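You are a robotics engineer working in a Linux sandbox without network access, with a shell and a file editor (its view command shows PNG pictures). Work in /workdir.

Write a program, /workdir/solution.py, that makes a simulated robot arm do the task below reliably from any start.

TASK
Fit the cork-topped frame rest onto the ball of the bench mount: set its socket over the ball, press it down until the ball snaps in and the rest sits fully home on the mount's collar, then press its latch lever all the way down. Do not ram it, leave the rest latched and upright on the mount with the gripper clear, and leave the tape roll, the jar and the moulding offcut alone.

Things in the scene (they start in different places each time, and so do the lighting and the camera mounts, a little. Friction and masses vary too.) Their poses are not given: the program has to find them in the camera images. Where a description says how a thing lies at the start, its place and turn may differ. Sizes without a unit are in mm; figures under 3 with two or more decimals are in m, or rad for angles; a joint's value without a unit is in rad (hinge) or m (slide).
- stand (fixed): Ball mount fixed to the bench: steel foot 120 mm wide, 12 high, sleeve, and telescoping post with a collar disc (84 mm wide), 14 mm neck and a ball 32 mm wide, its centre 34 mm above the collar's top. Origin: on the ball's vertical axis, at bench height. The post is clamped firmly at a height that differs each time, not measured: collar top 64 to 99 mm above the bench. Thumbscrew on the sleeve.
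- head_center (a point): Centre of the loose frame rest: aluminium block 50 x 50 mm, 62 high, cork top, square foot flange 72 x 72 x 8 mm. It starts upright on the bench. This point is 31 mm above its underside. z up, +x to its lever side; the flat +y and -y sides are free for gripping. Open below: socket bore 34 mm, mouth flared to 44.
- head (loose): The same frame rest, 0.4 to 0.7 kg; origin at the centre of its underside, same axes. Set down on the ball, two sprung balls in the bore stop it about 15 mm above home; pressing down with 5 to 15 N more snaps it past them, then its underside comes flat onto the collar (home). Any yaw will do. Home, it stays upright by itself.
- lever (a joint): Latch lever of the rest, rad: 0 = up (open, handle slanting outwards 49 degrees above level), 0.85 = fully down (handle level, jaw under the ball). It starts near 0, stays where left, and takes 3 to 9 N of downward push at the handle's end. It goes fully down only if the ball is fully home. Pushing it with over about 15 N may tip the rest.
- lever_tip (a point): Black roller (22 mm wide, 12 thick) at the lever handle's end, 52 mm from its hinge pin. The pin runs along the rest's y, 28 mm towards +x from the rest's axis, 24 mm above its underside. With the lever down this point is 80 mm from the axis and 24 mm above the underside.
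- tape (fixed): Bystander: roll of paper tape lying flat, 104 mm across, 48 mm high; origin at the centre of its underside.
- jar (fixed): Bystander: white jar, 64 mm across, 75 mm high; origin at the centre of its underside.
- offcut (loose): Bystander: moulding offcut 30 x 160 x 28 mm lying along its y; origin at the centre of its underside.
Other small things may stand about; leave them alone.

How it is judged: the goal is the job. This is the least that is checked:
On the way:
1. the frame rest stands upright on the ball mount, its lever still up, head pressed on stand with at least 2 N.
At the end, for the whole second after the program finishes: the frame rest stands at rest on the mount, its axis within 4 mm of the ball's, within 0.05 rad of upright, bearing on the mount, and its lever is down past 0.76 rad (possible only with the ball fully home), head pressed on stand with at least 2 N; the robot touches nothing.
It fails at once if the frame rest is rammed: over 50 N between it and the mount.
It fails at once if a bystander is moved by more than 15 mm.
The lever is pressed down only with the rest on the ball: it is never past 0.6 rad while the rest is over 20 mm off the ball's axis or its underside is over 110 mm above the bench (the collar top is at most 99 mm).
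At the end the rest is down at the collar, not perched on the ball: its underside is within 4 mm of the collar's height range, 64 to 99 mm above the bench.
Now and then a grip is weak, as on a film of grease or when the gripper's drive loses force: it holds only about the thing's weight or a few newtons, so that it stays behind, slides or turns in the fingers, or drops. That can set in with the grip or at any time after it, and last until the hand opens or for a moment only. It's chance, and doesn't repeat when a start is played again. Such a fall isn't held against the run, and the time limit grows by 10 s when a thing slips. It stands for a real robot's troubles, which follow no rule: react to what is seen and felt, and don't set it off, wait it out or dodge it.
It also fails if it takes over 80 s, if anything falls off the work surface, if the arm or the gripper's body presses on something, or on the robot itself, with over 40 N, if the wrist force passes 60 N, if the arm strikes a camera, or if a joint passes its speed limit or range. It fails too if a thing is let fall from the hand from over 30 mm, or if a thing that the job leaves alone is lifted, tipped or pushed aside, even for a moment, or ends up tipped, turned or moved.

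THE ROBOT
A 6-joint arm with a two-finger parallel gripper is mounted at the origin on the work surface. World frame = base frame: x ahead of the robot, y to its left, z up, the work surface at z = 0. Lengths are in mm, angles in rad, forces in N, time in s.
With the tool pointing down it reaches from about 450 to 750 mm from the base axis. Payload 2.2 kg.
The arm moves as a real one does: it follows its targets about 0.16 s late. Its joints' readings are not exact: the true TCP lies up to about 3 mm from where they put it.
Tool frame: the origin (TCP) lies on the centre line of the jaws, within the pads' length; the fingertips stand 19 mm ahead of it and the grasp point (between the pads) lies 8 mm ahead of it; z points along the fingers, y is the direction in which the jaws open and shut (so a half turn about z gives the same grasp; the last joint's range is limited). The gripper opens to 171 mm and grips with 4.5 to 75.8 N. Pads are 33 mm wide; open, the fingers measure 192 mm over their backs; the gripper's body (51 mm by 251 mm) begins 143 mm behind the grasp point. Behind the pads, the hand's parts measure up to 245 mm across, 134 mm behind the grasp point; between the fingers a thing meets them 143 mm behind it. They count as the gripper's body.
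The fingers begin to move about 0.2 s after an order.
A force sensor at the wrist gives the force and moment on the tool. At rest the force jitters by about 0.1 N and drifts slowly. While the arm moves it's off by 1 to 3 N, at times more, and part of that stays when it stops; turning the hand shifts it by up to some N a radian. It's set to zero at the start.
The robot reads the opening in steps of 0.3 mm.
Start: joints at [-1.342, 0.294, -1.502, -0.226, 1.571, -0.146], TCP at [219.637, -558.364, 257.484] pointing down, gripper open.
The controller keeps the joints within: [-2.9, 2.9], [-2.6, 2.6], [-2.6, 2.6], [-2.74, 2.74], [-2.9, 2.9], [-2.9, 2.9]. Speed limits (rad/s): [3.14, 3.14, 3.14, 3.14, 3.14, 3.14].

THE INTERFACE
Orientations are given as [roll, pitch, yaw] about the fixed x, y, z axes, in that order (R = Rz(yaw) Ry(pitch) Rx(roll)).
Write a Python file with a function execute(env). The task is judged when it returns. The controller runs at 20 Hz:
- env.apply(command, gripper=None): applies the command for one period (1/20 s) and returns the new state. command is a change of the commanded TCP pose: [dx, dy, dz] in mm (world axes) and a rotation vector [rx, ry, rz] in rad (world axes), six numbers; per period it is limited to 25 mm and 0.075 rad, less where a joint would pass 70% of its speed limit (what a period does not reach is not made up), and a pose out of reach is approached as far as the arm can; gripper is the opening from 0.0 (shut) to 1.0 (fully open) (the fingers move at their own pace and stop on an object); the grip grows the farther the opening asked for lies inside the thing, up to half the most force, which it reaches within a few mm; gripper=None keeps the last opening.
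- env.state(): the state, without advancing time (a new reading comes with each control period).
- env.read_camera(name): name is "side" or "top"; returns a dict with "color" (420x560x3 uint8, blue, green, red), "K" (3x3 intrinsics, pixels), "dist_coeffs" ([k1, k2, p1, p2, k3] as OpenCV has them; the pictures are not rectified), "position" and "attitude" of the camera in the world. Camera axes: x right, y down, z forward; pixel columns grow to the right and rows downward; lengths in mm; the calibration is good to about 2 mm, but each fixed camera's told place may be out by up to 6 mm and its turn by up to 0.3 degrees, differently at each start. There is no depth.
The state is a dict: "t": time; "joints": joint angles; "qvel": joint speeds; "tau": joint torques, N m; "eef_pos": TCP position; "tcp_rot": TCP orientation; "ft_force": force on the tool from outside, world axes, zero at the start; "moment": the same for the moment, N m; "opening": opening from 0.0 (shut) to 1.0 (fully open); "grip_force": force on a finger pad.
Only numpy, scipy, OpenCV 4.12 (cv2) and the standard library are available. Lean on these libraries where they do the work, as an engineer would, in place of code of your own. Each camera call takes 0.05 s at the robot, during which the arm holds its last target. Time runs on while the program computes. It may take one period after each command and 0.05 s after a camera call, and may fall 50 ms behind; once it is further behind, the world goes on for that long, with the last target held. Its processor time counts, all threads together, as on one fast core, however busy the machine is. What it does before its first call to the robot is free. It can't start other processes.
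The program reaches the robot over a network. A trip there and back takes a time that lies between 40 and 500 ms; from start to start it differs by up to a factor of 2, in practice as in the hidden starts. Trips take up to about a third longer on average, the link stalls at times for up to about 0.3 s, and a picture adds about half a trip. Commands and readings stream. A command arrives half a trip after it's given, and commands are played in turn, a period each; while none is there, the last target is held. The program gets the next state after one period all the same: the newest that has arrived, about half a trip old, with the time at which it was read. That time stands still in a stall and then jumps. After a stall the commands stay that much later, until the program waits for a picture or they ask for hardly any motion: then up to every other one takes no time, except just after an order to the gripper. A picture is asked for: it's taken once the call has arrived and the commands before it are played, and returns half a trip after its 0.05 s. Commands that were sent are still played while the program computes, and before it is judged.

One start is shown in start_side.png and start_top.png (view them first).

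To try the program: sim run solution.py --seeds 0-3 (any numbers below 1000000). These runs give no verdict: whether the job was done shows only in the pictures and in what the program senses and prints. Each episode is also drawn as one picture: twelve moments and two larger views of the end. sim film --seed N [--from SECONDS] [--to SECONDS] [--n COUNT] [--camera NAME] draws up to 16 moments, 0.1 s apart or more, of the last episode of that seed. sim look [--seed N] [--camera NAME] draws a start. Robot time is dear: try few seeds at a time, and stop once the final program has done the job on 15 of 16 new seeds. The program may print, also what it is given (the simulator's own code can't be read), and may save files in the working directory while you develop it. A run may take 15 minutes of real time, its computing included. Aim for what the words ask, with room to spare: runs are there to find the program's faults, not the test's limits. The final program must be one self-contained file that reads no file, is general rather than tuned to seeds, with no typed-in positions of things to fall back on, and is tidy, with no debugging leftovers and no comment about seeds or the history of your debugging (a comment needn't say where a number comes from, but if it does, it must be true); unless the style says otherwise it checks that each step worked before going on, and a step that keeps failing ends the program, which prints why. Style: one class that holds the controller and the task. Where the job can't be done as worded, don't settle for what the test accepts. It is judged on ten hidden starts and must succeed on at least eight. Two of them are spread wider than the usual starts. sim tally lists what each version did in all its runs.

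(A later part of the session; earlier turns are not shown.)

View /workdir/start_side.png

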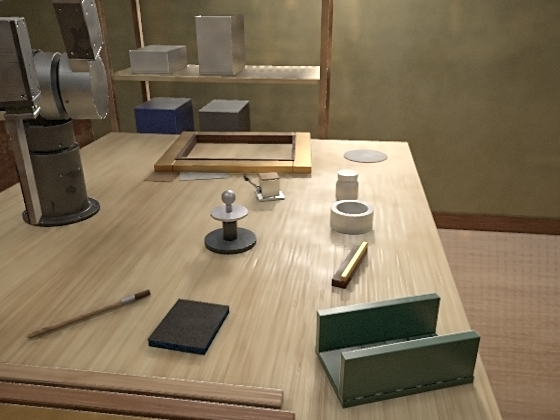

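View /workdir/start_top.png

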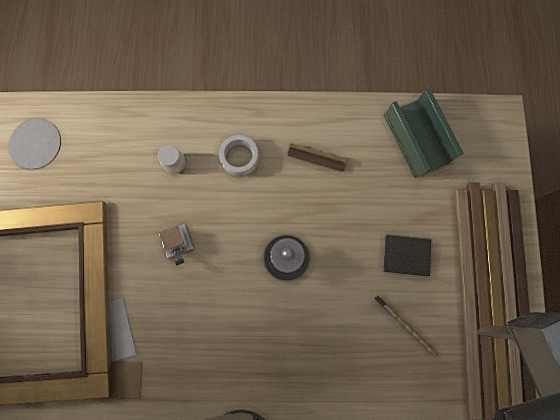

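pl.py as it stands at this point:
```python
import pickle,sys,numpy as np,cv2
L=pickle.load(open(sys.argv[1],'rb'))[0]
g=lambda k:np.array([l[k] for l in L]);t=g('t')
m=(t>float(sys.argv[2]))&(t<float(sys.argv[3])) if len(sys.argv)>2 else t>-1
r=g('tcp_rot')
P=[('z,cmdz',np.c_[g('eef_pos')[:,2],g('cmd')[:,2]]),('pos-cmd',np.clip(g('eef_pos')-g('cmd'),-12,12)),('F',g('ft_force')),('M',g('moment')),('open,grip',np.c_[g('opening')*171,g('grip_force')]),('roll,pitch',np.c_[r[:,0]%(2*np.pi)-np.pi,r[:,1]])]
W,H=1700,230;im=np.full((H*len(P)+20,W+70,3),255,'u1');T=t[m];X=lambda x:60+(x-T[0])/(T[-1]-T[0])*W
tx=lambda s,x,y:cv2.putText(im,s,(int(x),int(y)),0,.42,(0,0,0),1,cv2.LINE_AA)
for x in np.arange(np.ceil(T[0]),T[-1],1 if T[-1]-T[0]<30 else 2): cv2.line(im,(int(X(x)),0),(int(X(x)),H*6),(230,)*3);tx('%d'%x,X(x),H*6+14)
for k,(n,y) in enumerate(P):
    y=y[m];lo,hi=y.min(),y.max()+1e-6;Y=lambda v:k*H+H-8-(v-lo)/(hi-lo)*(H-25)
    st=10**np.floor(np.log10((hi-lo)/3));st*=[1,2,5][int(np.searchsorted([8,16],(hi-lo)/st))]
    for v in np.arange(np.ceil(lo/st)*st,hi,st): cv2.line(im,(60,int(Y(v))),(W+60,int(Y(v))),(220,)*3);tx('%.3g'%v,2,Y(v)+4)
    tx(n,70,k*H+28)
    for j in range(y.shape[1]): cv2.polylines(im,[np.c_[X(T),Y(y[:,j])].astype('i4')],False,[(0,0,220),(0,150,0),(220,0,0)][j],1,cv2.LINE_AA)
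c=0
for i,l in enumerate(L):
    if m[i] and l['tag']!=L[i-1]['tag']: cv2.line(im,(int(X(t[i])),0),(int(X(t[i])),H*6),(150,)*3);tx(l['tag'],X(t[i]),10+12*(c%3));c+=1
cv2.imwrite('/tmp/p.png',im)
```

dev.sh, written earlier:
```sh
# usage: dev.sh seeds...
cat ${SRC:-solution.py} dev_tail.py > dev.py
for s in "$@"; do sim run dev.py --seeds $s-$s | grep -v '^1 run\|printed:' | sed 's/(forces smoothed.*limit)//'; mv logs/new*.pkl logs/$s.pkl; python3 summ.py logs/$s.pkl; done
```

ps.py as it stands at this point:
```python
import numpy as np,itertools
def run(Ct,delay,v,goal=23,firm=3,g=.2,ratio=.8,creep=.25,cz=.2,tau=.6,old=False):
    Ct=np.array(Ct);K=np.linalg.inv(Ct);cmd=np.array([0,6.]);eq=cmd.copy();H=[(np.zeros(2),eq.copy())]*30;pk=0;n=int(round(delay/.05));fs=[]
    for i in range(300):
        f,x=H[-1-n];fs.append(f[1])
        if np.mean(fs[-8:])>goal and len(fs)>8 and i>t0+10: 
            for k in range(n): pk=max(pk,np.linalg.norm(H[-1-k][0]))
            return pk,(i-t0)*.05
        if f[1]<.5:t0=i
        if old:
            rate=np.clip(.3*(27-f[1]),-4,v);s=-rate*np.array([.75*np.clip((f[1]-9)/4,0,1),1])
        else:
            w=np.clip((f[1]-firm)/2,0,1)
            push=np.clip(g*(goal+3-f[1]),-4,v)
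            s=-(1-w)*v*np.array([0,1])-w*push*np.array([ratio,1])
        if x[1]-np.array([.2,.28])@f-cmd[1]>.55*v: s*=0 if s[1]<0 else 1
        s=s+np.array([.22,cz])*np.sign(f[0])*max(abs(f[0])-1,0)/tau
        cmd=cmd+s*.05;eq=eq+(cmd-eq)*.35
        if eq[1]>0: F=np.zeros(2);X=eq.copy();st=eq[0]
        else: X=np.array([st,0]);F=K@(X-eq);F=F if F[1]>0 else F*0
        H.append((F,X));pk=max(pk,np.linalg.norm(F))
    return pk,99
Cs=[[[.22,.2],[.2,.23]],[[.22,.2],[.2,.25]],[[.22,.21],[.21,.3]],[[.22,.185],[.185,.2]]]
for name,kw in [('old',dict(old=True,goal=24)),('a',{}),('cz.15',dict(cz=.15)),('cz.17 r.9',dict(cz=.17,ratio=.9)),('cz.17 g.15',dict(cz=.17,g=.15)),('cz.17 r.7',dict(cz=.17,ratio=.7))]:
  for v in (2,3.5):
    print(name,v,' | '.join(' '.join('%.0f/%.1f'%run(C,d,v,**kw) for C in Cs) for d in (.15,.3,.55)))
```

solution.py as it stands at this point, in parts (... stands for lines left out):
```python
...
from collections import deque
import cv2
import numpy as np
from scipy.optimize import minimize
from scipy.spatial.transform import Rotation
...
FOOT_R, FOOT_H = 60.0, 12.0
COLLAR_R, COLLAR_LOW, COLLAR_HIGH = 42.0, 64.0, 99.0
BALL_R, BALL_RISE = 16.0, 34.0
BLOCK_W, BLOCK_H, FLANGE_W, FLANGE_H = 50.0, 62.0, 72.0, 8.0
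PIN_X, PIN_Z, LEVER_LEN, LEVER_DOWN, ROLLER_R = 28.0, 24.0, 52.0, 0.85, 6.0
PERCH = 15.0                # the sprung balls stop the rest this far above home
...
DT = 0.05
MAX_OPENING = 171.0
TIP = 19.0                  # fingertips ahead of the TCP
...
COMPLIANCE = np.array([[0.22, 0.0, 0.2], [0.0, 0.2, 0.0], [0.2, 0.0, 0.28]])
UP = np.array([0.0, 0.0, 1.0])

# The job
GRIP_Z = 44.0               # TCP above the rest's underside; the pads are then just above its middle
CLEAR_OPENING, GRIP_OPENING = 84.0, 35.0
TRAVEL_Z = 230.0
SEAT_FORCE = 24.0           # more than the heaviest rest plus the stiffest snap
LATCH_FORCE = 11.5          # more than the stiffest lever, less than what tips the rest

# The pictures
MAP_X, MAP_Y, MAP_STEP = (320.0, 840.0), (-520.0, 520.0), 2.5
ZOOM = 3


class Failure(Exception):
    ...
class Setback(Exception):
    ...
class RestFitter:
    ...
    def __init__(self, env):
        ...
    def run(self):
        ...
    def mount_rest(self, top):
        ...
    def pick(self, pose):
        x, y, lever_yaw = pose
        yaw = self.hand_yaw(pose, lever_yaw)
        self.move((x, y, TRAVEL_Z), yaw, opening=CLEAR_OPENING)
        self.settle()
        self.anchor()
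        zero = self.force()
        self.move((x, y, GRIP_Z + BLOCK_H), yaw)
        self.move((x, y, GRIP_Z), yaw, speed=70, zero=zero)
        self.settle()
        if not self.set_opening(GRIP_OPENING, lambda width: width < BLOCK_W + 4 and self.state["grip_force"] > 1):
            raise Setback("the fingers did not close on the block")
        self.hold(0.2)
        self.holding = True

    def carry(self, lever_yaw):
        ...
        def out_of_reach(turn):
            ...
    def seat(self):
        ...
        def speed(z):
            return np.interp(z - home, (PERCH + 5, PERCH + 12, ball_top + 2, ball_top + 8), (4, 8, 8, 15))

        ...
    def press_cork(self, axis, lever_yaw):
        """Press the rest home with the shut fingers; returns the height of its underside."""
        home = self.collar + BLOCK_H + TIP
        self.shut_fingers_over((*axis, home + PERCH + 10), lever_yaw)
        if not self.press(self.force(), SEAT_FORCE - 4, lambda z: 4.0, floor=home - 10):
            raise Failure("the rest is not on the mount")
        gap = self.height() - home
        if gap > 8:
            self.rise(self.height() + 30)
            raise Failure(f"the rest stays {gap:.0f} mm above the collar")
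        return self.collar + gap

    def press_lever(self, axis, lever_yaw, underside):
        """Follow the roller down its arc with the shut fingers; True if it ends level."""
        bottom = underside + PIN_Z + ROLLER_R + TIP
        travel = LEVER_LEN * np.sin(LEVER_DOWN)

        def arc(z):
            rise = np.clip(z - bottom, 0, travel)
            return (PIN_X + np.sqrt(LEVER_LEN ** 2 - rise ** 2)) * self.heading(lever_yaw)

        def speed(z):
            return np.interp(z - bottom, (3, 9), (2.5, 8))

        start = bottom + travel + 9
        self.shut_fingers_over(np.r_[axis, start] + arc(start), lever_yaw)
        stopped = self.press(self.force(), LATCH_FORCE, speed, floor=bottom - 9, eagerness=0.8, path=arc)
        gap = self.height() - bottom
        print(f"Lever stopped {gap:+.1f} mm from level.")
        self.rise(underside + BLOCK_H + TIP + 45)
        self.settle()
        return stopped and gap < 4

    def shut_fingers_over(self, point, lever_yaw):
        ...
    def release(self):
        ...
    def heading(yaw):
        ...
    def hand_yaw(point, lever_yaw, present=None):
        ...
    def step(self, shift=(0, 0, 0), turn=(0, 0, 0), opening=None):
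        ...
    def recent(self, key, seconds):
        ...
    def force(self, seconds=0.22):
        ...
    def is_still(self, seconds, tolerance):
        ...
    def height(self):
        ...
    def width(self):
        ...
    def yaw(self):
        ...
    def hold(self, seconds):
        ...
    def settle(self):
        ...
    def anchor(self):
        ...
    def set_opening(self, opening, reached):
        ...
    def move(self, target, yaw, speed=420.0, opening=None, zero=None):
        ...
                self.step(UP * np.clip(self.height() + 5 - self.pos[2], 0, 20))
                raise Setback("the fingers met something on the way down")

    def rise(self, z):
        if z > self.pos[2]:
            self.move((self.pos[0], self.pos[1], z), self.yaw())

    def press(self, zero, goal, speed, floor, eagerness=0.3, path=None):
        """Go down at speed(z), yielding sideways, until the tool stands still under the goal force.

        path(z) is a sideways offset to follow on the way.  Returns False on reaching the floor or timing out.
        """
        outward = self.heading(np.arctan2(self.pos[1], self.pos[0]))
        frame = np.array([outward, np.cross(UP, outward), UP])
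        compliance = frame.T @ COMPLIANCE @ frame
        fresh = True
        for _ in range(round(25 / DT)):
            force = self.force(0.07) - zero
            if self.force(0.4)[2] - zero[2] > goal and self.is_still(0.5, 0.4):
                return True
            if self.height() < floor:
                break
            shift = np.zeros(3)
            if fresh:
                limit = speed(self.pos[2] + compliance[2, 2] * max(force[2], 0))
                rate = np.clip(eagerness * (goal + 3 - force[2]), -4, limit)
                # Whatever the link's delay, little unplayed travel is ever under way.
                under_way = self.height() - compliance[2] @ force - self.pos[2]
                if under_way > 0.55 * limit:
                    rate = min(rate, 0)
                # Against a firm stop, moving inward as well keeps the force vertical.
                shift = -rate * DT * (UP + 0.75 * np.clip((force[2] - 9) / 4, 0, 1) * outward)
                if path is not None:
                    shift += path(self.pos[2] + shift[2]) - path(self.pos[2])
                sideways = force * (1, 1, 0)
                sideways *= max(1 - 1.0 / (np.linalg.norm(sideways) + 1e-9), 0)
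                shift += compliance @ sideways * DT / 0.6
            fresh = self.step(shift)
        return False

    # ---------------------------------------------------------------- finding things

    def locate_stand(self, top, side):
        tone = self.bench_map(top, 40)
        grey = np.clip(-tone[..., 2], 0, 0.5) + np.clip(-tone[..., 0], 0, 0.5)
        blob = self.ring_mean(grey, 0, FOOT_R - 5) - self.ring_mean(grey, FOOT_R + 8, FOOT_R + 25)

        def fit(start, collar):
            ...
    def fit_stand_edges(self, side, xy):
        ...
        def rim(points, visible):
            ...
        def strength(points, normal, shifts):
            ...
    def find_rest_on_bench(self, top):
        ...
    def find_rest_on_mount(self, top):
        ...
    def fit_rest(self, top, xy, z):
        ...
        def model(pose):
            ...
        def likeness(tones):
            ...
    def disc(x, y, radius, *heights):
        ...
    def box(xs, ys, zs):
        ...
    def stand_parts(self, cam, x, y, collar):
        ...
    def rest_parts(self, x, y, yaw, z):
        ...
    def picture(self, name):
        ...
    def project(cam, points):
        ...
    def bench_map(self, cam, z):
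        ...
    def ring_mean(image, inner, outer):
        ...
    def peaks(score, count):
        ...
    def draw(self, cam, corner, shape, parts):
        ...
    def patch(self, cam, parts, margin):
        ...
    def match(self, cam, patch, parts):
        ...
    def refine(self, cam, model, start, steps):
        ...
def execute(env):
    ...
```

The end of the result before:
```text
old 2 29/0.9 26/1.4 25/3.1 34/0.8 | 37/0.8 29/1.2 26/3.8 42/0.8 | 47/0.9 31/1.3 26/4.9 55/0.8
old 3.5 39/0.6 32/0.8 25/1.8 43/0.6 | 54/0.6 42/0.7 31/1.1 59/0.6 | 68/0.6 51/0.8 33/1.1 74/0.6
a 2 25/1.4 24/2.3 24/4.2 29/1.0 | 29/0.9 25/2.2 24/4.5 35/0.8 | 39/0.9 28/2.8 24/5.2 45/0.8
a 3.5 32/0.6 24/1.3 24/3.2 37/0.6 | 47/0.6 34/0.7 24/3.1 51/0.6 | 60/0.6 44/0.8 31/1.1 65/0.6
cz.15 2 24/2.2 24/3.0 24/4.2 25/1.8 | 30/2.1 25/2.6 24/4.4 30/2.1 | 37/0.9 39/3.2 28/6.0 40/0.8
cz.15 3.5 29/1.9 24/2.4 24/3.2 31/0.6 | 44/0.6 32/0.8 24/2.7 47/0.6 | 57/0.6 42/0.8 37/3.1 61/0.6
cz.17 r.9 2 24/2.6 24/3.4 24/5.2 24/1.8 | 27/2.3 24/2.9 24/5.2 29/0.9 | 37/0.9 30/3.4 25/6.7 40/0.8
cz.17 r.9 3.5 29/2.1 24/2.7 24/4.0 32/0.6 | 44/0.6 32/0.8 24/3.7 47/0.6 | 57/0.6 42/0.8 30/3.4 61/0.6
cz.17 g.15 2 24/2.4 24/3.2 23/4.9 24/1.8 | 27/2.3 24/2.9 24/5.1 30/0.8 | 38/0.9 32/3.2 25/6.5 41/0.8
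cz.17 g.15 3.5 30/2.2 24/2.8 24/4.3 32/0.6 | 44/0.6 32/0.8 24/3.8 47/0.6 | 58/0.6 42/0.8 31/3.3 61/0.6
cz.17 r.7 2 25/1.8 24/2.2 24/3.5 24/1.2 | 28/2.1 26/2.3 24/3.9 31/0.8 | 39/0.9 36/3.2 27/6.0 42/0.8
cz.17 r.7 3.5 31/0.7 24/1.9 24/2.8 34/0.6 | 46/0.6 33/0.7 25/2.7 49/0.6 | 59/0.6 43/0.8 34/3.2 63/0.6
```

```bash
cd /workdir; python3 - <<'E'
s=open('ps.py').read()
s=s.replace("old=False):","old=False,back=True):\n    loaded=False")
s=s.replace("        s=s+np.array([.22,cz])","        if back and not loaded and f[1]>firm: loaded=True;s[1]=max(x[1]-np.array([.2,.28])@f-cmd[1],0)/.05\n        if f[1]<1: loaded=False\n        s=s+np.array([.22,cz])")
s=s[:s.index("for name,kw")]+'''for name,kw in [('nb',dict(cz=.17,ratio=.9,back=False)),('b',dict(cz=.17,ratio=.9)),('b.2',dict(cz=.2,ratio=.9)),('b g.3',dict(cz=.18,ratio=.85,g=.3)),('b f2',dict(cz=.18,ratio=.85,g=.25,firm=2.2))]:
  for v in (2,3.5):
    print(name,v,' | '.join(' '.join('%.0f/%.1f'%run(C,d,v,**kw) for C in Cs) for d in (.15,.3,.55)))
'''
open('ps.py','w').write(s)
E
python3 ps.py
```

```text
nb 2 24/2.6 24/3.4 24/5.2 24/1.8 | 27/2.3 24/2.9 24/5.2 29/0.9 | 37/0.9 30/3.4 25/6.7 40/0.8
nb 3.5 29/2.1 24/2.7 24/4.0 32/0.6 | 44/0.6 32/0.8 24/3.7 47/0.6 | 57/0.6 42/0.8 30/3.4 61/0.6
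b 2 24/3.2 24/4.2 24/5.7 24/2.1 | 24/3.3 24/4.2 24/5.5 26/2.2 | 53/2.6 34/2.8 28/5.7 33/3.0
b 3.5 24/2.6 24/3.2 24/4.5 24/1.9 | 34/2.0 27/3.1 24/3.9 35/2.0 | 50/0.6 38/0.9 27/3.5 53/0.6
b.2 2 24/3.0 24/4.7 23/7.1 25/1.6 | 24/3.2 24/4.8 24/6.8 26/1.6 | 31/3.9 25/5.2 24/7.2 33/2.5
b.2 3.5 24/2.6 24/3.9 23/5.8 25/1.6 | 34/2.7 27/3.8 24/5.5 35/1.7 | 50/0.6 38/4.2 29/2.8 53/0.6
b g.3 2 25/2.5 24/3.5 24/4.8 26/1.7 | 26/2.8 25/3.7 25/4.7 28/1.9 | 31/3.2 26/4.7 26/5.6 33/2.8
b g.3 3.5 25/1.8 24/2.4 24/3.2 26/1.3 | 34/2.0 27/2.5 25/3.3 35/1.6 | 50/0.6 46/2.6 42/2.5 53/0.6
b f2 2 24/2.7 24/3.6 24/5.1 25/2.0 | 26/2.9 25/3.8 24/5.0 27/2.1 | 31/3.2 26/4.6 25/6.1 33/2.8
b f2 3.5 25/2.0 24/2.7 24/3.7 25/1.4 | 34/2.1 25/2.6 24/3.6 35/1.7 | 50/0.6 41/2.6 42/2.6 53/0.6
```

```bash
cd /workdir; python3 - <<'E'
s=open('solution.py').read()
a=s.index('    def press(self');b=s.index('    # ---------------------------------------------------------------- finding')
s=s[:a]+'''    def press(self, zero, goal, speed, floor, firm=3.0, path=None):
        """Go down at speed(z), yielding sideways, until the tool stands still under the goal force.

        Above the force `firm` it eases towards the goal.  path(z) is a sideways offset to follow on the way.
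        Returns False on reaching the floor or timing out.
        """
        outward = self.heading(np.arctan2(self.pos[1], self.pos[0]))
        frame = np.array([outward, np.cross(UP, outward), UP])
        compliance = frame.T @ COMPLIANCE @ frame
        fresh, loaded = True, False
        for _ in range(round(30 / DT)):
            if self.force(0.4)[2] - zero[2] > goal and self.is_still(0.5, 0.4):
                return True
            if self.height() < floor:
                break
            if not fresh:
                fresh = self.step()
                continue
            force = self.force(0.07) - zero
            limit = speed(self.pos[2] + compliance[2, 2] * max(force[2], 0))
            firmness = np.clip((force[2] - firm) / 2, 0, 1)
            rate = limit + firmness * (np.clip(0.3 * (goal + 2.5 - force[2]), -4, limit) - limit)
            # Travel ordered but not yet seen is bounded, whatever the link's delay, and taken back on a touch.
            under_way = self.height() - compliance[2] @ force - self.pos[2]
            if under_way > max(0.55 * limit, 1.0):
                rate = min(rate, 0)
            # Against a firm stop, moving inward as well keeps the force vertical.
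            inward = 0.87 * firmness * np.clip(1 - force @ outward / 3, 0, 1)
            shift = -rate * DT * (UP + inward * outward)
            if force[2] > firm and not loaded:
                shift = UP * max(under_way, 0)
            loaded = force[2] > (1.0 if loaded else firm)
            if path is not None:
                shift += path(self.pos[2] + shift[2]) - path(self.pos[2])
            sideways = force * (1, 1, 0)
            sideways *= max(1 - 1.0 / (np.linalg.norm(sideways) + 1e-9), 0)
            fresh = self.step(shift + compliance @ sideways * DT / 0.6)
        return False

'''+s[b:]
s=s.replace("(PERCH + 5, PERCH + 12, ball_top + 2, ball_top + 8), (4, 8, 8, 15))","(4, 6, PERCH + 5, PERCH + 12, ball_top + 2, ball_top + 8), (1.8, 3.5, 3.5, 8, 8, 15))")
s=s.replace("SEAT_FORCE = 24.0 ","SEAT_FORCE = 23.0 ").replace("LATCH_FORCE = 11.5 ","LATCH_FORCE = 10.5 ")
s=s.replace("SEAT_FORCE - 4, lambda z: 4.0,","SEAT_FORCE - 5, lambda z: np.interp(z - home, (4, 6), (1.8, 3.5)),")
s=s.replace('''            rise = np.clip(z - bottom, 0, travel)
            return (PIN_X + np.sqrt(LEVER_LEN ** 2 - rise ** 2)) * self.heading(lever_yaw)
''','''            # The roller also rolls under the fingertips as the lever turns.
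            slope = np.arcsin(np.clip(z - bottom, 0, travel) / LEVER_LEN)
            return (PIN_X + LEVER_LEN * np.cos(slope) + ROLLER_R * (LEVER_DOWN / 2 - slope)) * self.heading(lever_yaw)
''')
s=s.replace('''        stopped = self.press(self.force(), LATCH_FORCE, speed, floor=bottom - 9, eagerness=0.8, path=arc)
        gap = self.height() - bottom
        print(f"Lever stopped {gap:+.1f} mm from level.")
''','''        zero = self.force()
        for overtravel in (2.0, 4.5, 7.0):
            self.press(zero, LATCH_FORCE, speed, floor=bottom - overtravel, firm=LATCH_FORCE - 2, path=arc)
            gap, force = self.height() - bottom, self.force()[2] - zero[2]
            if force > 5:
                break
        print(f"Lever pressed to {gap:+.1f} mm from level with {force:.1f} N.")
''').replace("return stopped and gap < 4\n","return force > 5 and gap < 3.5\n")
open('solution.py','w').write(s)
E
bash dev.sh 5 14 12 && python3 pl.py logs/14.pkl 10 60
```

View /tmp/p.png

```text
seed 5: ran (44.24 s, 0.84 s of it while the program computed)
  peaks : {'wrist_N': 12.38, 'joint_speed': 0.27}
    Mount at [542.8  37.9], collar 98.5 mm high.
    Rest at [666.9 -63.8], lever towards 2.49 rad.
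    Stopped: the rest went down without meeting the mount
seed 5 drawn, picture: /workdir/pics/film_19_5.png
   >> seat/press 12.9-42.8s Fz 7.4 lat 6.0 |F| 8.8 dxy [0.6 0.9]
seed 14: ran (77.01 s, 1.14 s of it while the program computed)
  peaks : {'wrist_N': 24.4, 'joint_speed': 0.37}
    Mount at [665.2 244. ], collar 82.5 mm high.
    Rest at [469.1 -88.1], lever towards 2.15 rad.
    Looking again: the rest slipped out of the fingers.
    Rest at [466.9 -88.4], lever towards 2.15 rad.
    Seated +8.5 mm from the collar height seen.
    Stopped: the rest is not on the mount
seed 14 drawn, picture: /workdir/pics/film_20_14.png
   >> seat/press 25.7-41.9s Fz 30.3 lat 9.6 |F| 30.4 dxy [-0.8 -1.4] | press_cork/press 45.6-75.6s Fz 17.1 lat 3.4 |F| 17.1 dxy [-0.1 -0. ]
seed 12: ran (48.49 s, 0.78 s of it while the program computed)
  peaks : {'wrist_N': 19.18, 'joint_speed': 0.43}
    Mount at [588.3  73.4], collar 93.8 mm high.
    Rest at [443.9 -57.2], lever towards 0.37 rad.
    Seated +0.7 mm from the collar height seen.
    Lever pressed to -2.1 mm from level with 7.6 N.
    Done: the rest is home and latched.
seed 12 drawn, picture: /workdir/pics/film_21_12.png
   >> seat/press 12.4-32.0s Fz 24.9 lat 9.9 |F| 25.2 dxy [ 3.1 -3. ] | press_lever/press 36.1-45.1s Fz 8.1 lat 1.9 |F| 8.2 dxy [21.4  7.9]
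```

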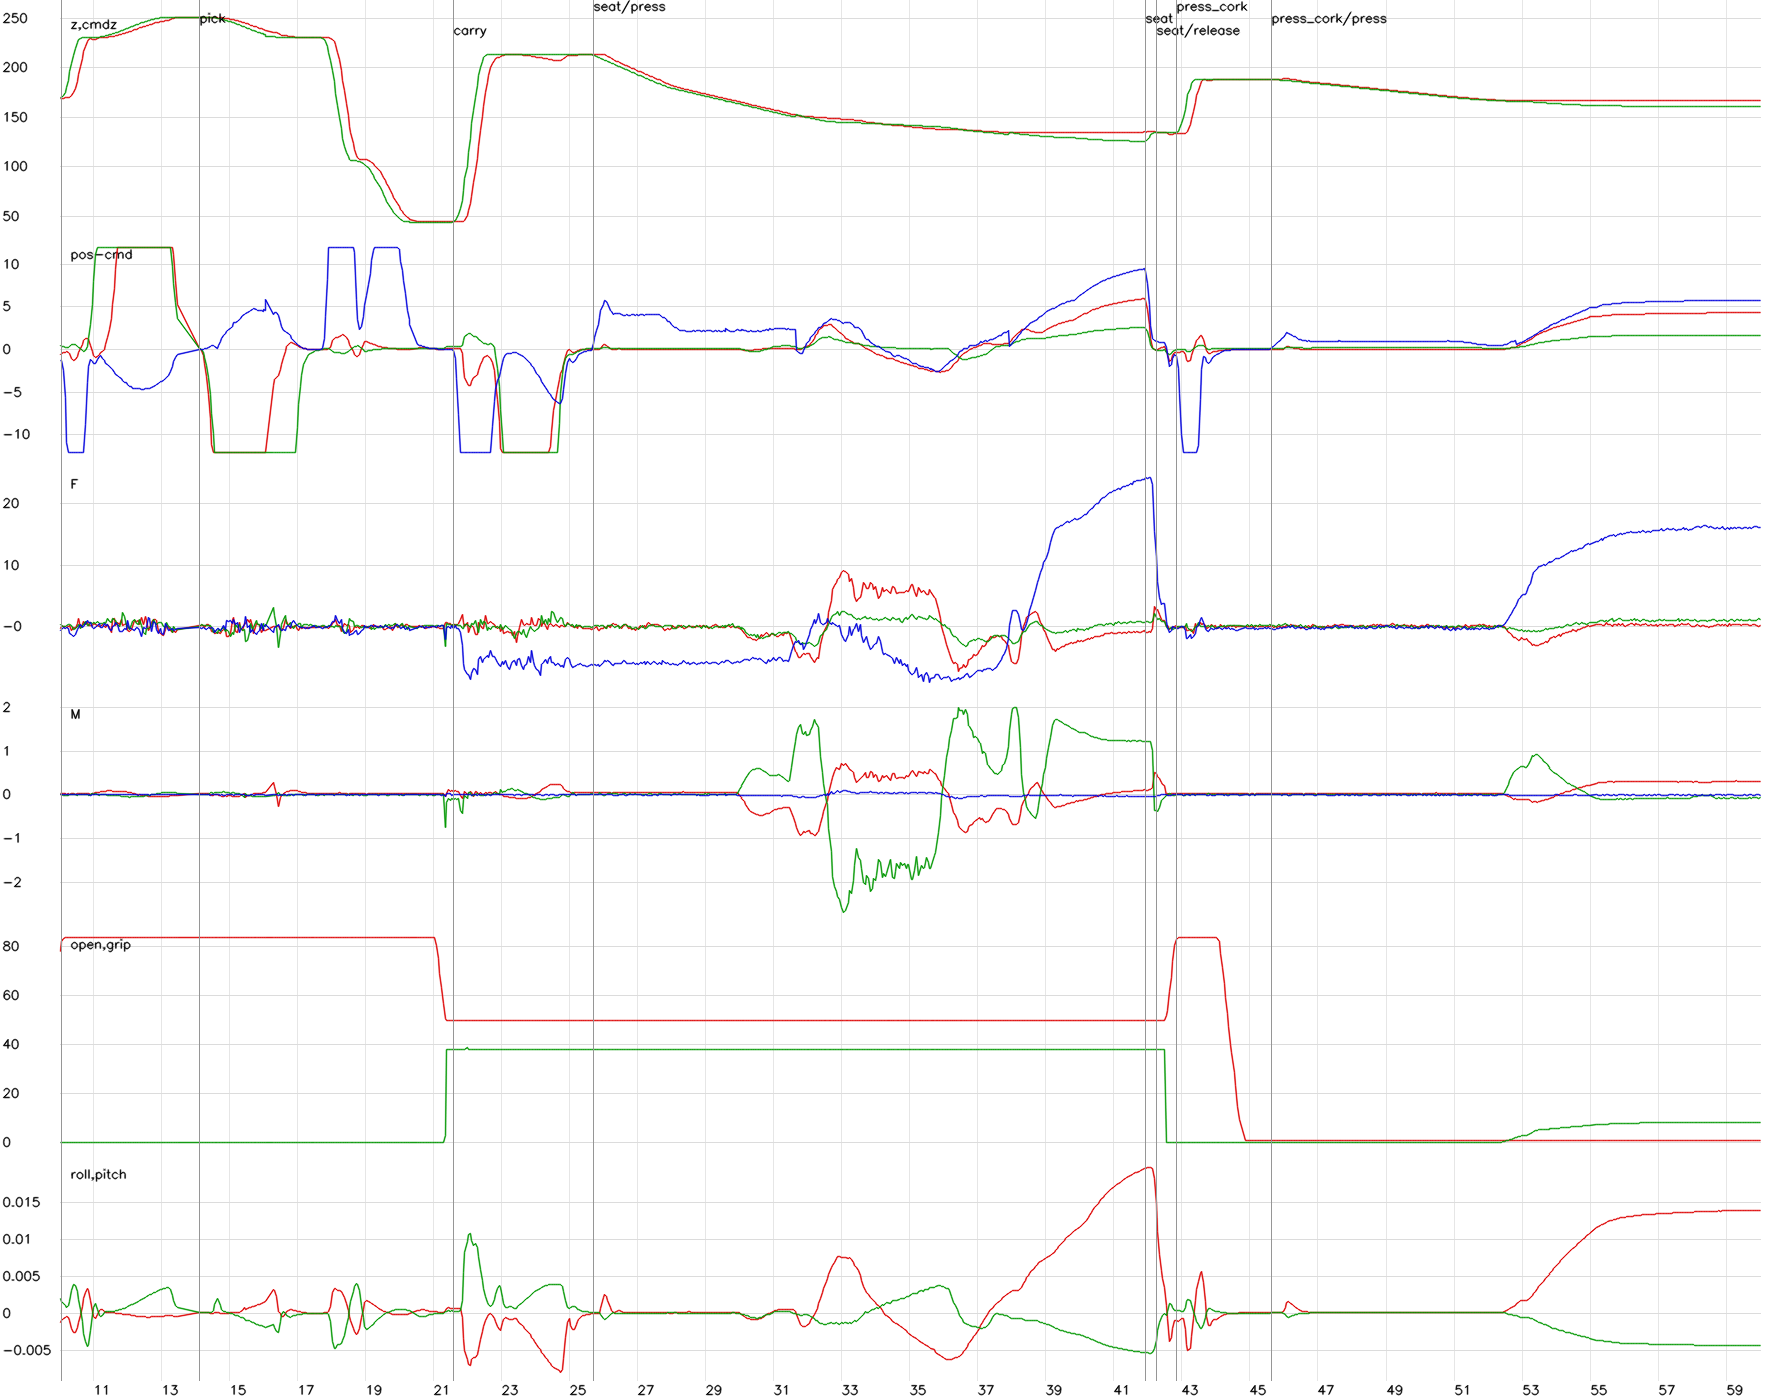

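```bash
cd /workdir; python3 pl.py logs/14.pkl 6 12; cp /tmp/p.png /tmp/p2.png; python3 pl.py logs/5.pkl 6 32; sim film --seed 14 --from 20.5 --to 43 --n 16
```

View /tmp/p.png

View /tmp/p2.png

```text
picture: /workdir/pics/part_0_14.png
```

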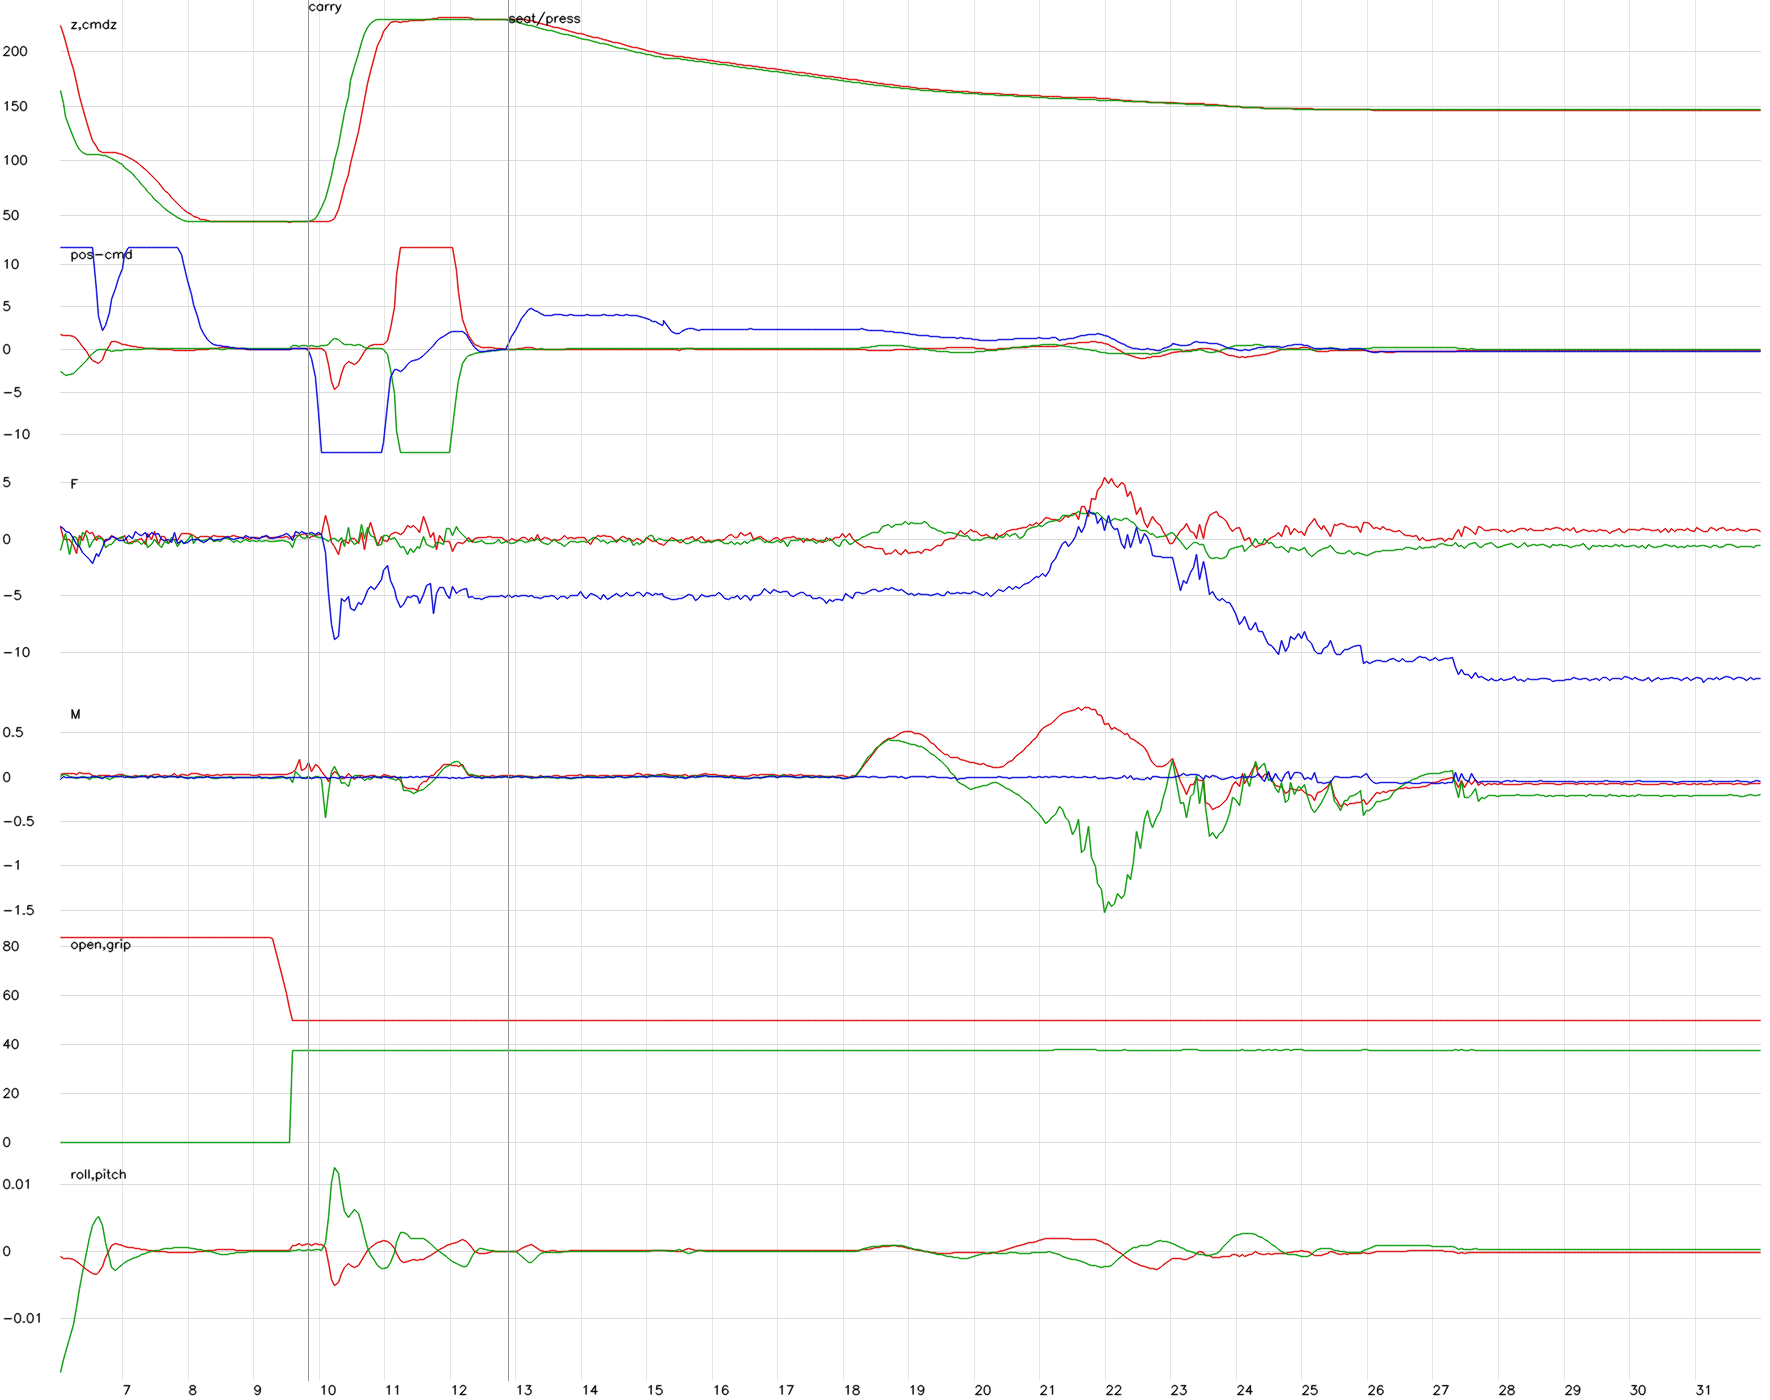

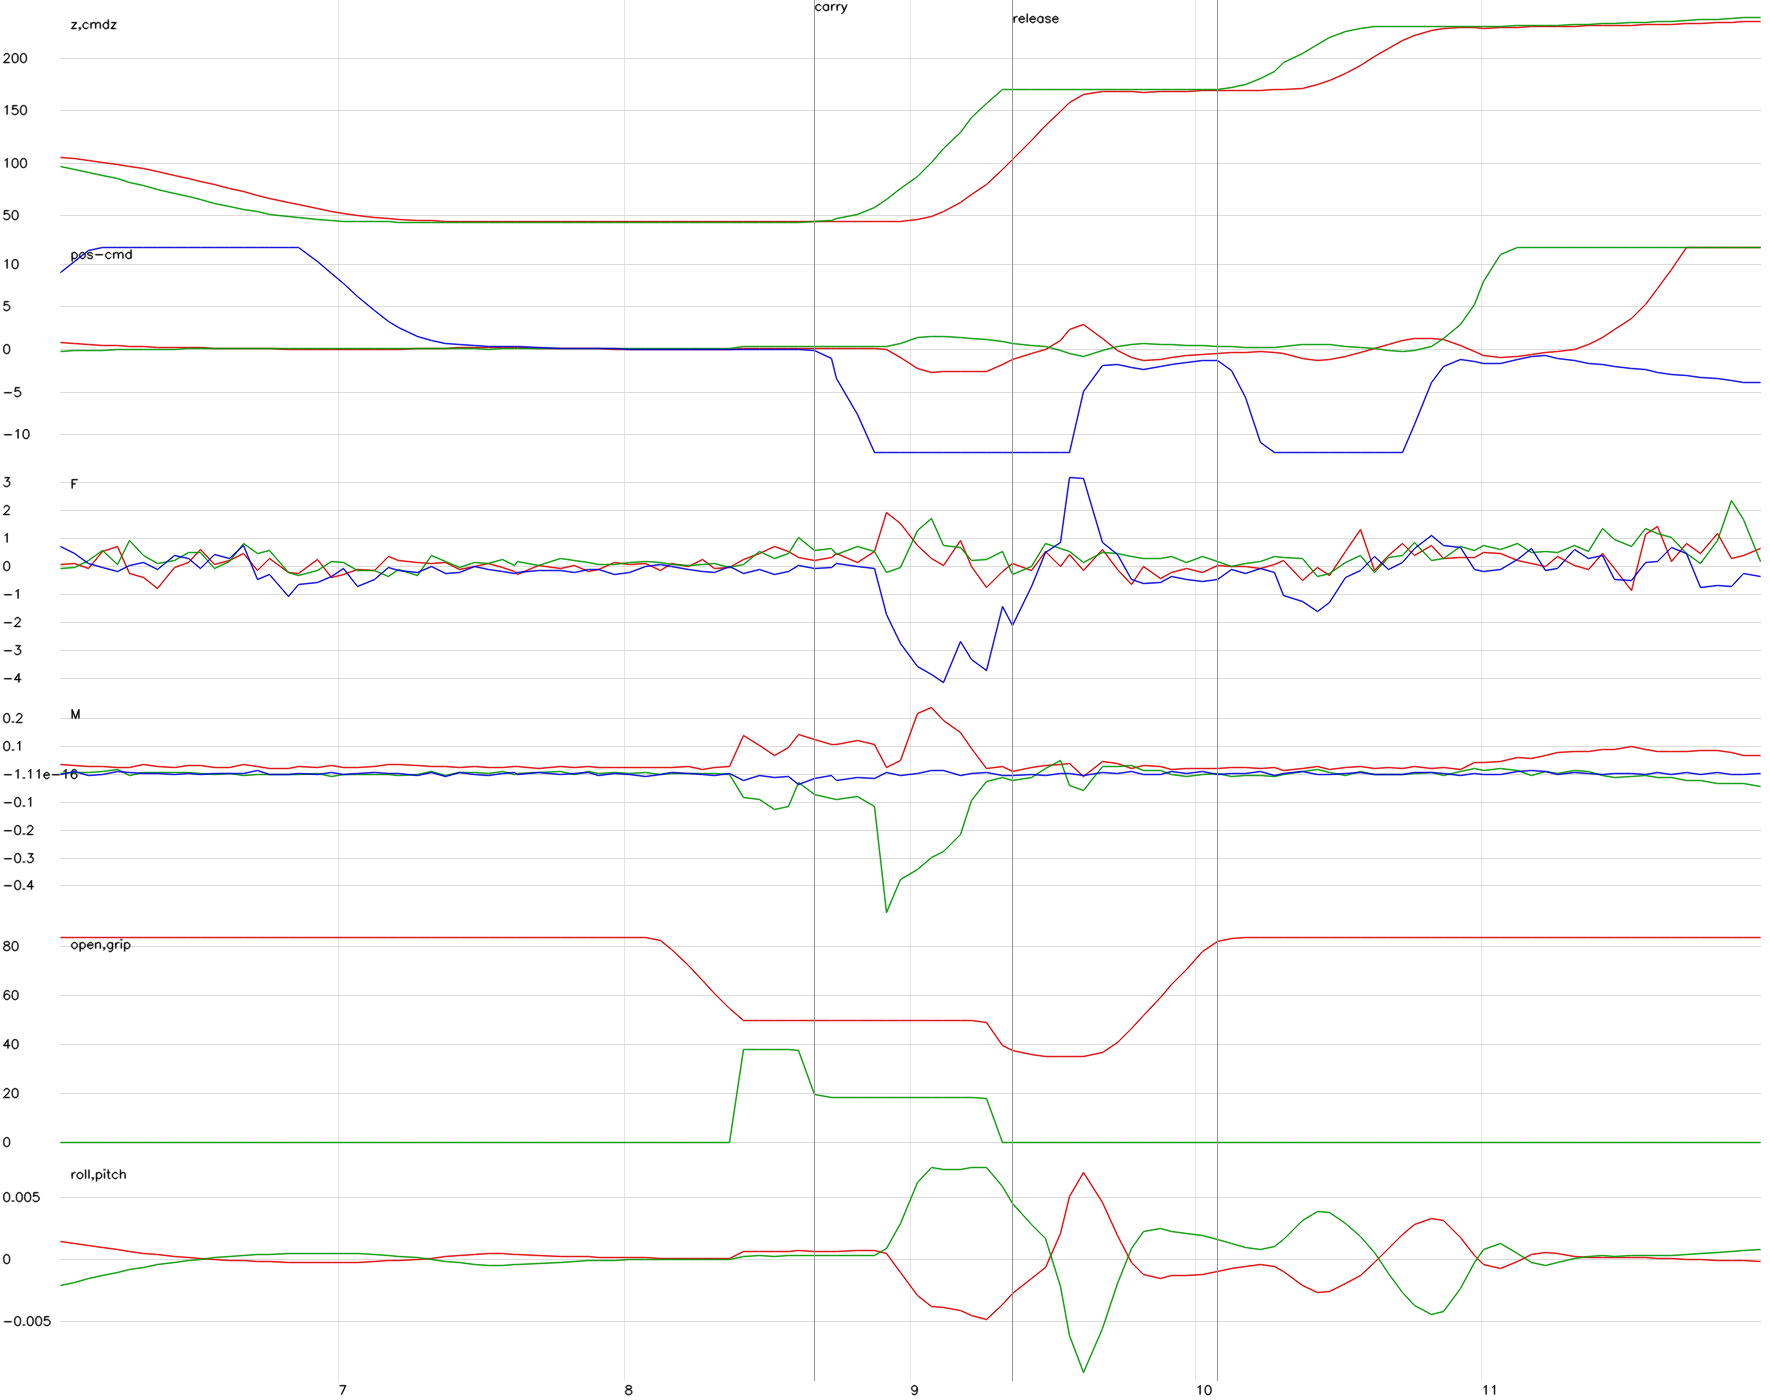

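View /workdir/pics/part_0_14.png

```bash
cd /workdir; python3 - <<'E'
import pickle,numpy as np
np.set_printoptions(suppress=True)
for s,a,b in((14,21.1,22.5),(5,9.5,10.6)):
  L=pickle.load(open(f'logs/{s}.pkl','rb'))[0]
  for l in L:
    if a<l['t']<b: print(round(l['t'],2),l['cmd'][2].round(1),l['eef_pos'][2].round(2),l['ft_force'].round(1),l['moment'].round(2),round(l['opening']*171,1),round(l['grip_force'],2))
  print()
E
```

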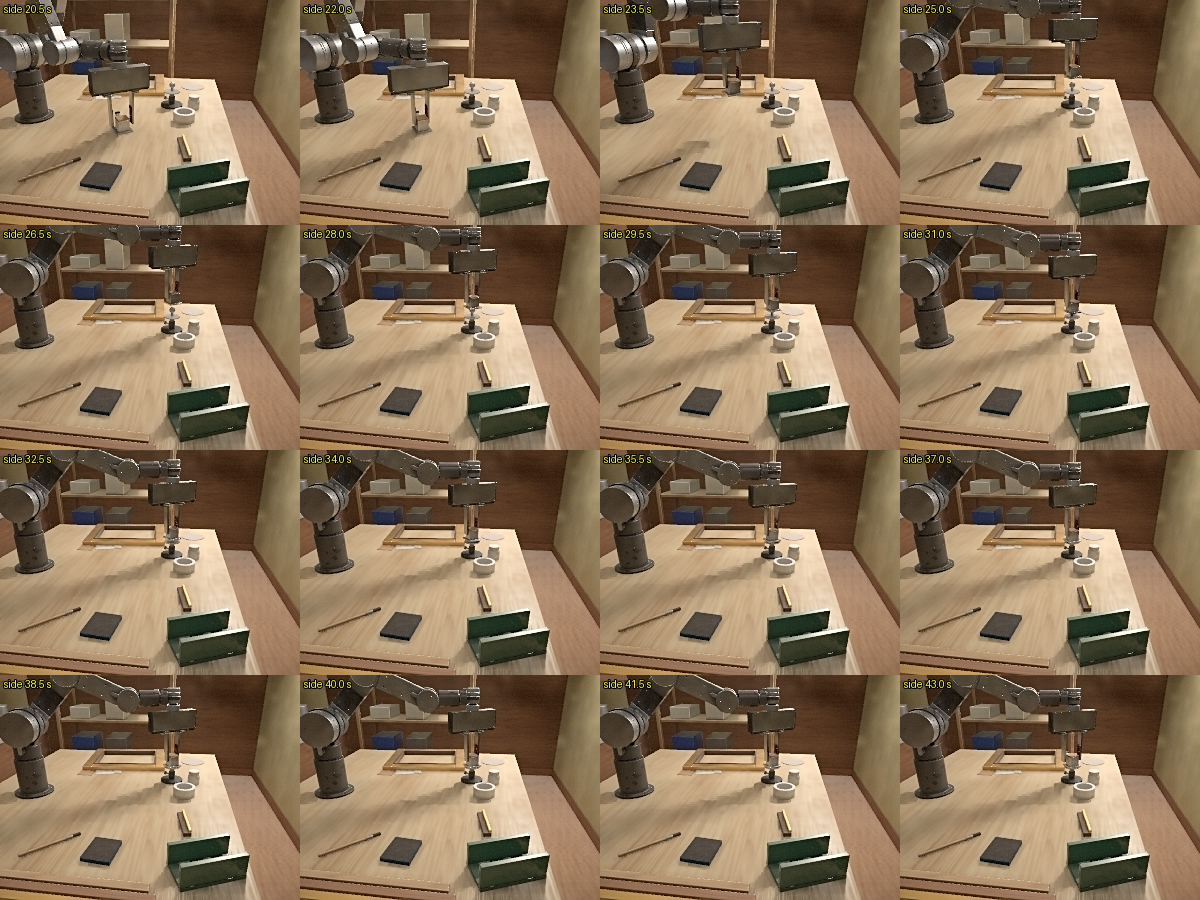

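```text
21.14 44.0 44.05 [-0.1  0.3  0.2] [ 0.03 -0.   -0.  ] 75.2 0.0
21.19 44.0 44.04 [-0.2  0.1  0.1] [0.03 0.   0.  ] 69.1 0.0
21.24 44.0 44.03 [-0.2  0.2  0.2] [ 0.03 -0.   -0.01] 63.1 0.0
21.29 44.0 44.02 [-0.3  0.2  0.2] [ 0.03 -0.    0.  ] 56.8 0.0
21.34 44.0 44.03 [ 0.7 -3.1 -2.1] [-0.05 -0.75 -0.03] 50.5 2.63
21.39 44.0 44.04 [ 0.7  0.5 -0.2] [ 0.03 -0.17  0.02] 49.7 37.88
21.44 44.0 44.04 [0.5 0.4 0.1] [ 0.12 -0.07  0.03] 49.7 37.88
21.49 44.0 44.04 [ 0.6  0.5 -0.3] [ 0.07 -0.13  0.02] 49.7 37.88
21.53 44.0 44.04 [0.2 0.3 0.2] [ 0.1  -0.08 -0.01] 49.7 37.85
21.59 44.1 44.04 [ 0.4  0.4 -0.3] [ 0.07 -0.09  0.01] 49.7 37.9
21.64 45.1 44.04 [0.3 0.3 0.2] [ 0.09 -0.09  0.01] 49.7 37.9
21.69 47.5 44.04 [ 0.3  0.4 -0.2] [ 0.08 -0.1   0.02] 49.7 37.9
21.74 51.6 44.04 [ 0.5  0.3 -0.3] [ 0.09 -0.09  0.01] 49.7 37.9
21.79 57.7 44.05 [ 1.2  0.2 -1. ] [-0.02 -0.36  0.01] 49.7 37.9
21.84 65.9 44.1 [ 2.  -0.3 -3. ] [-0.09 -0.43  0.  ] 49.7 37.9
21.89 75.9 44.33 [ 0.7 -0.3 -5.9] [-0.01 -0.11 -0.  ] 49.7 37.9
21.93 87.5 45.16 [ 0.1  0.4 -6.8] [ 0.08 -0.01  0.  ] 49.7 37.9
21.99 100.5 50.26 [ 0.8  0.4 -7.7] [ 0.02 -0.08  0.01] 49.7 38.82
22.04 114.4 56.08 [-0.9  0.2 -7.7] [0.04 0.05 0.01] 49.7 37.9
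22.08 128.8 62.47 [ 0.  -0.1 -8.5] [0.07 0.06 0.  ] 49.7 37.9
22.12 143.1 70.09 [ 0.3  0.6 -7.6] [ 0.05 -0.03 -0.01] 49.7 37.9
22.19 157.0 83.87 [-0.1  0.4 -6.7] [-0.03 -0.02  0.  ] 49.7 37.9
22.24 170.0 95.54 [-1.2  1.  -6.9] [ 0.07 -0.    0.  ] 49.7 37.9
22.29 181.6 108.47 [-1.2 -0.2 -7.7] [ 0.06  0.02 -0.  ] 49.7 37.9
22.33 191.6 119.96 [ 0.7 -0.9 -5.2] [ 0.02  0.01 -0.  ] 49.7 37.9
22.39 199.8 136.4 [ 0.3  1.2 -4.8] [ 0.05 -0.02  0.01] 49.7 37.9
22.44 205.9 150.14 [-0.3  0.4 -5.7] [ 0.02 -0.02 -0.  ] 49.7 37.9
22.48 210.0 160.97 [-0.3  0.9 -5.3] [ 0.02 -0.01  0.  ] 49.7 37.9

9.54 44.0 44.0 [ 0.1 -0.3  0.3] [ 0.03 -0.01 -0.  ] 54.6 0.0
9.59 44.0 44.08 [ 0.2 -0.7 -0.1] [ 0.05 -0.06 -0.  ] 49.9 37.65
9.64 44.0 44.07 [0.3 0.1 0.7] [ 0.08  0.06 -0.01] 49.9 37.67
9.69 44.0 44.06 [0.3 0.4 0.5] [ 0.19  0.02 -0.  ] 49.9 37.67
9.73 44.0 44.07 [0.4 0.1 0.7] [ 0.07 -0.02 -0.  ] 49.9 37.67
9.78 44.0 44.07 [0.5 0.  0.5] [ 0.09 -0.01 -0.01] 49.9 37.67
9.84 44.1 44.07 [0.1 0.4 0.5] [ 0.16  0.   -0.  ] 49.9 37.67
9.88 45.1 44.07 [0.2 0.4 0.6] [ 0.07 -0.01 -0.01] 49.9 37.67
9.94 47.4 44.06 [0.3 0.3 0.4] [ 0.14  0.01 -0.  ] 49.9 37.67
9.99 51.4 44.07 [0.4 0.2 0.6] [ 0.12  0.   -0.01] 49.9 37.67
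10.03 57.4 44.06 [0.4 0.1 0.4] [ 0.06 -0.02 -0.01] 49.9 37.67
10.09 65.4 44.1 [ 2.1  0.  -1.2] [ 0.   -0.46 -0.01] 49.9 37.67
10.14 75.3 44.19 [ 1.2 -0.2 -4.8] [-0.05 -0.17 -0.02] 49.9 37.67
10.19 87.0 45.09 [-0.3  0.1 -7.5] [ 0.02  0.06 -0.  ] 49.9 37.67
10.22 100.1 47.1 [-0.6  0.1 -8.8] [ 0.06  0.12 -0.01] 49.9 37.67
10.29 114.3 55.79 [-1.4 -0.2 -8.6] [ 0.03  0.03 -0.02] 49.9 37.67
10.34 129.2 65.51 [-0.2  0.1 -5.2] [-0.02 -0.08  0.  ] 49.9 37.67
10.39 144.3 76.37 [-0.1 -0.6 -5.5] [-0.02 -0.06 -0.  ] 49.9 37.67
10.44 159.2 87.68 [-0.4  1.  -5. ] [ 0.03 -0.11 -0.01] 49.9 37.67
10.48 173.4 97.46 [ 0.  -0.  -6.1] [ 0.01 -0.03 -0.01] 49.9 37.67
10.54 186.5 112.36 [ 0.1 -0.5 -6.3] [-0.02  0.02 -0.01] 49.9 37.67
10.59 198.2 126.51 [-0.4 -0.2 -5.5] [ 0.02  0.02 -0.  ] 49.9 37.67
```

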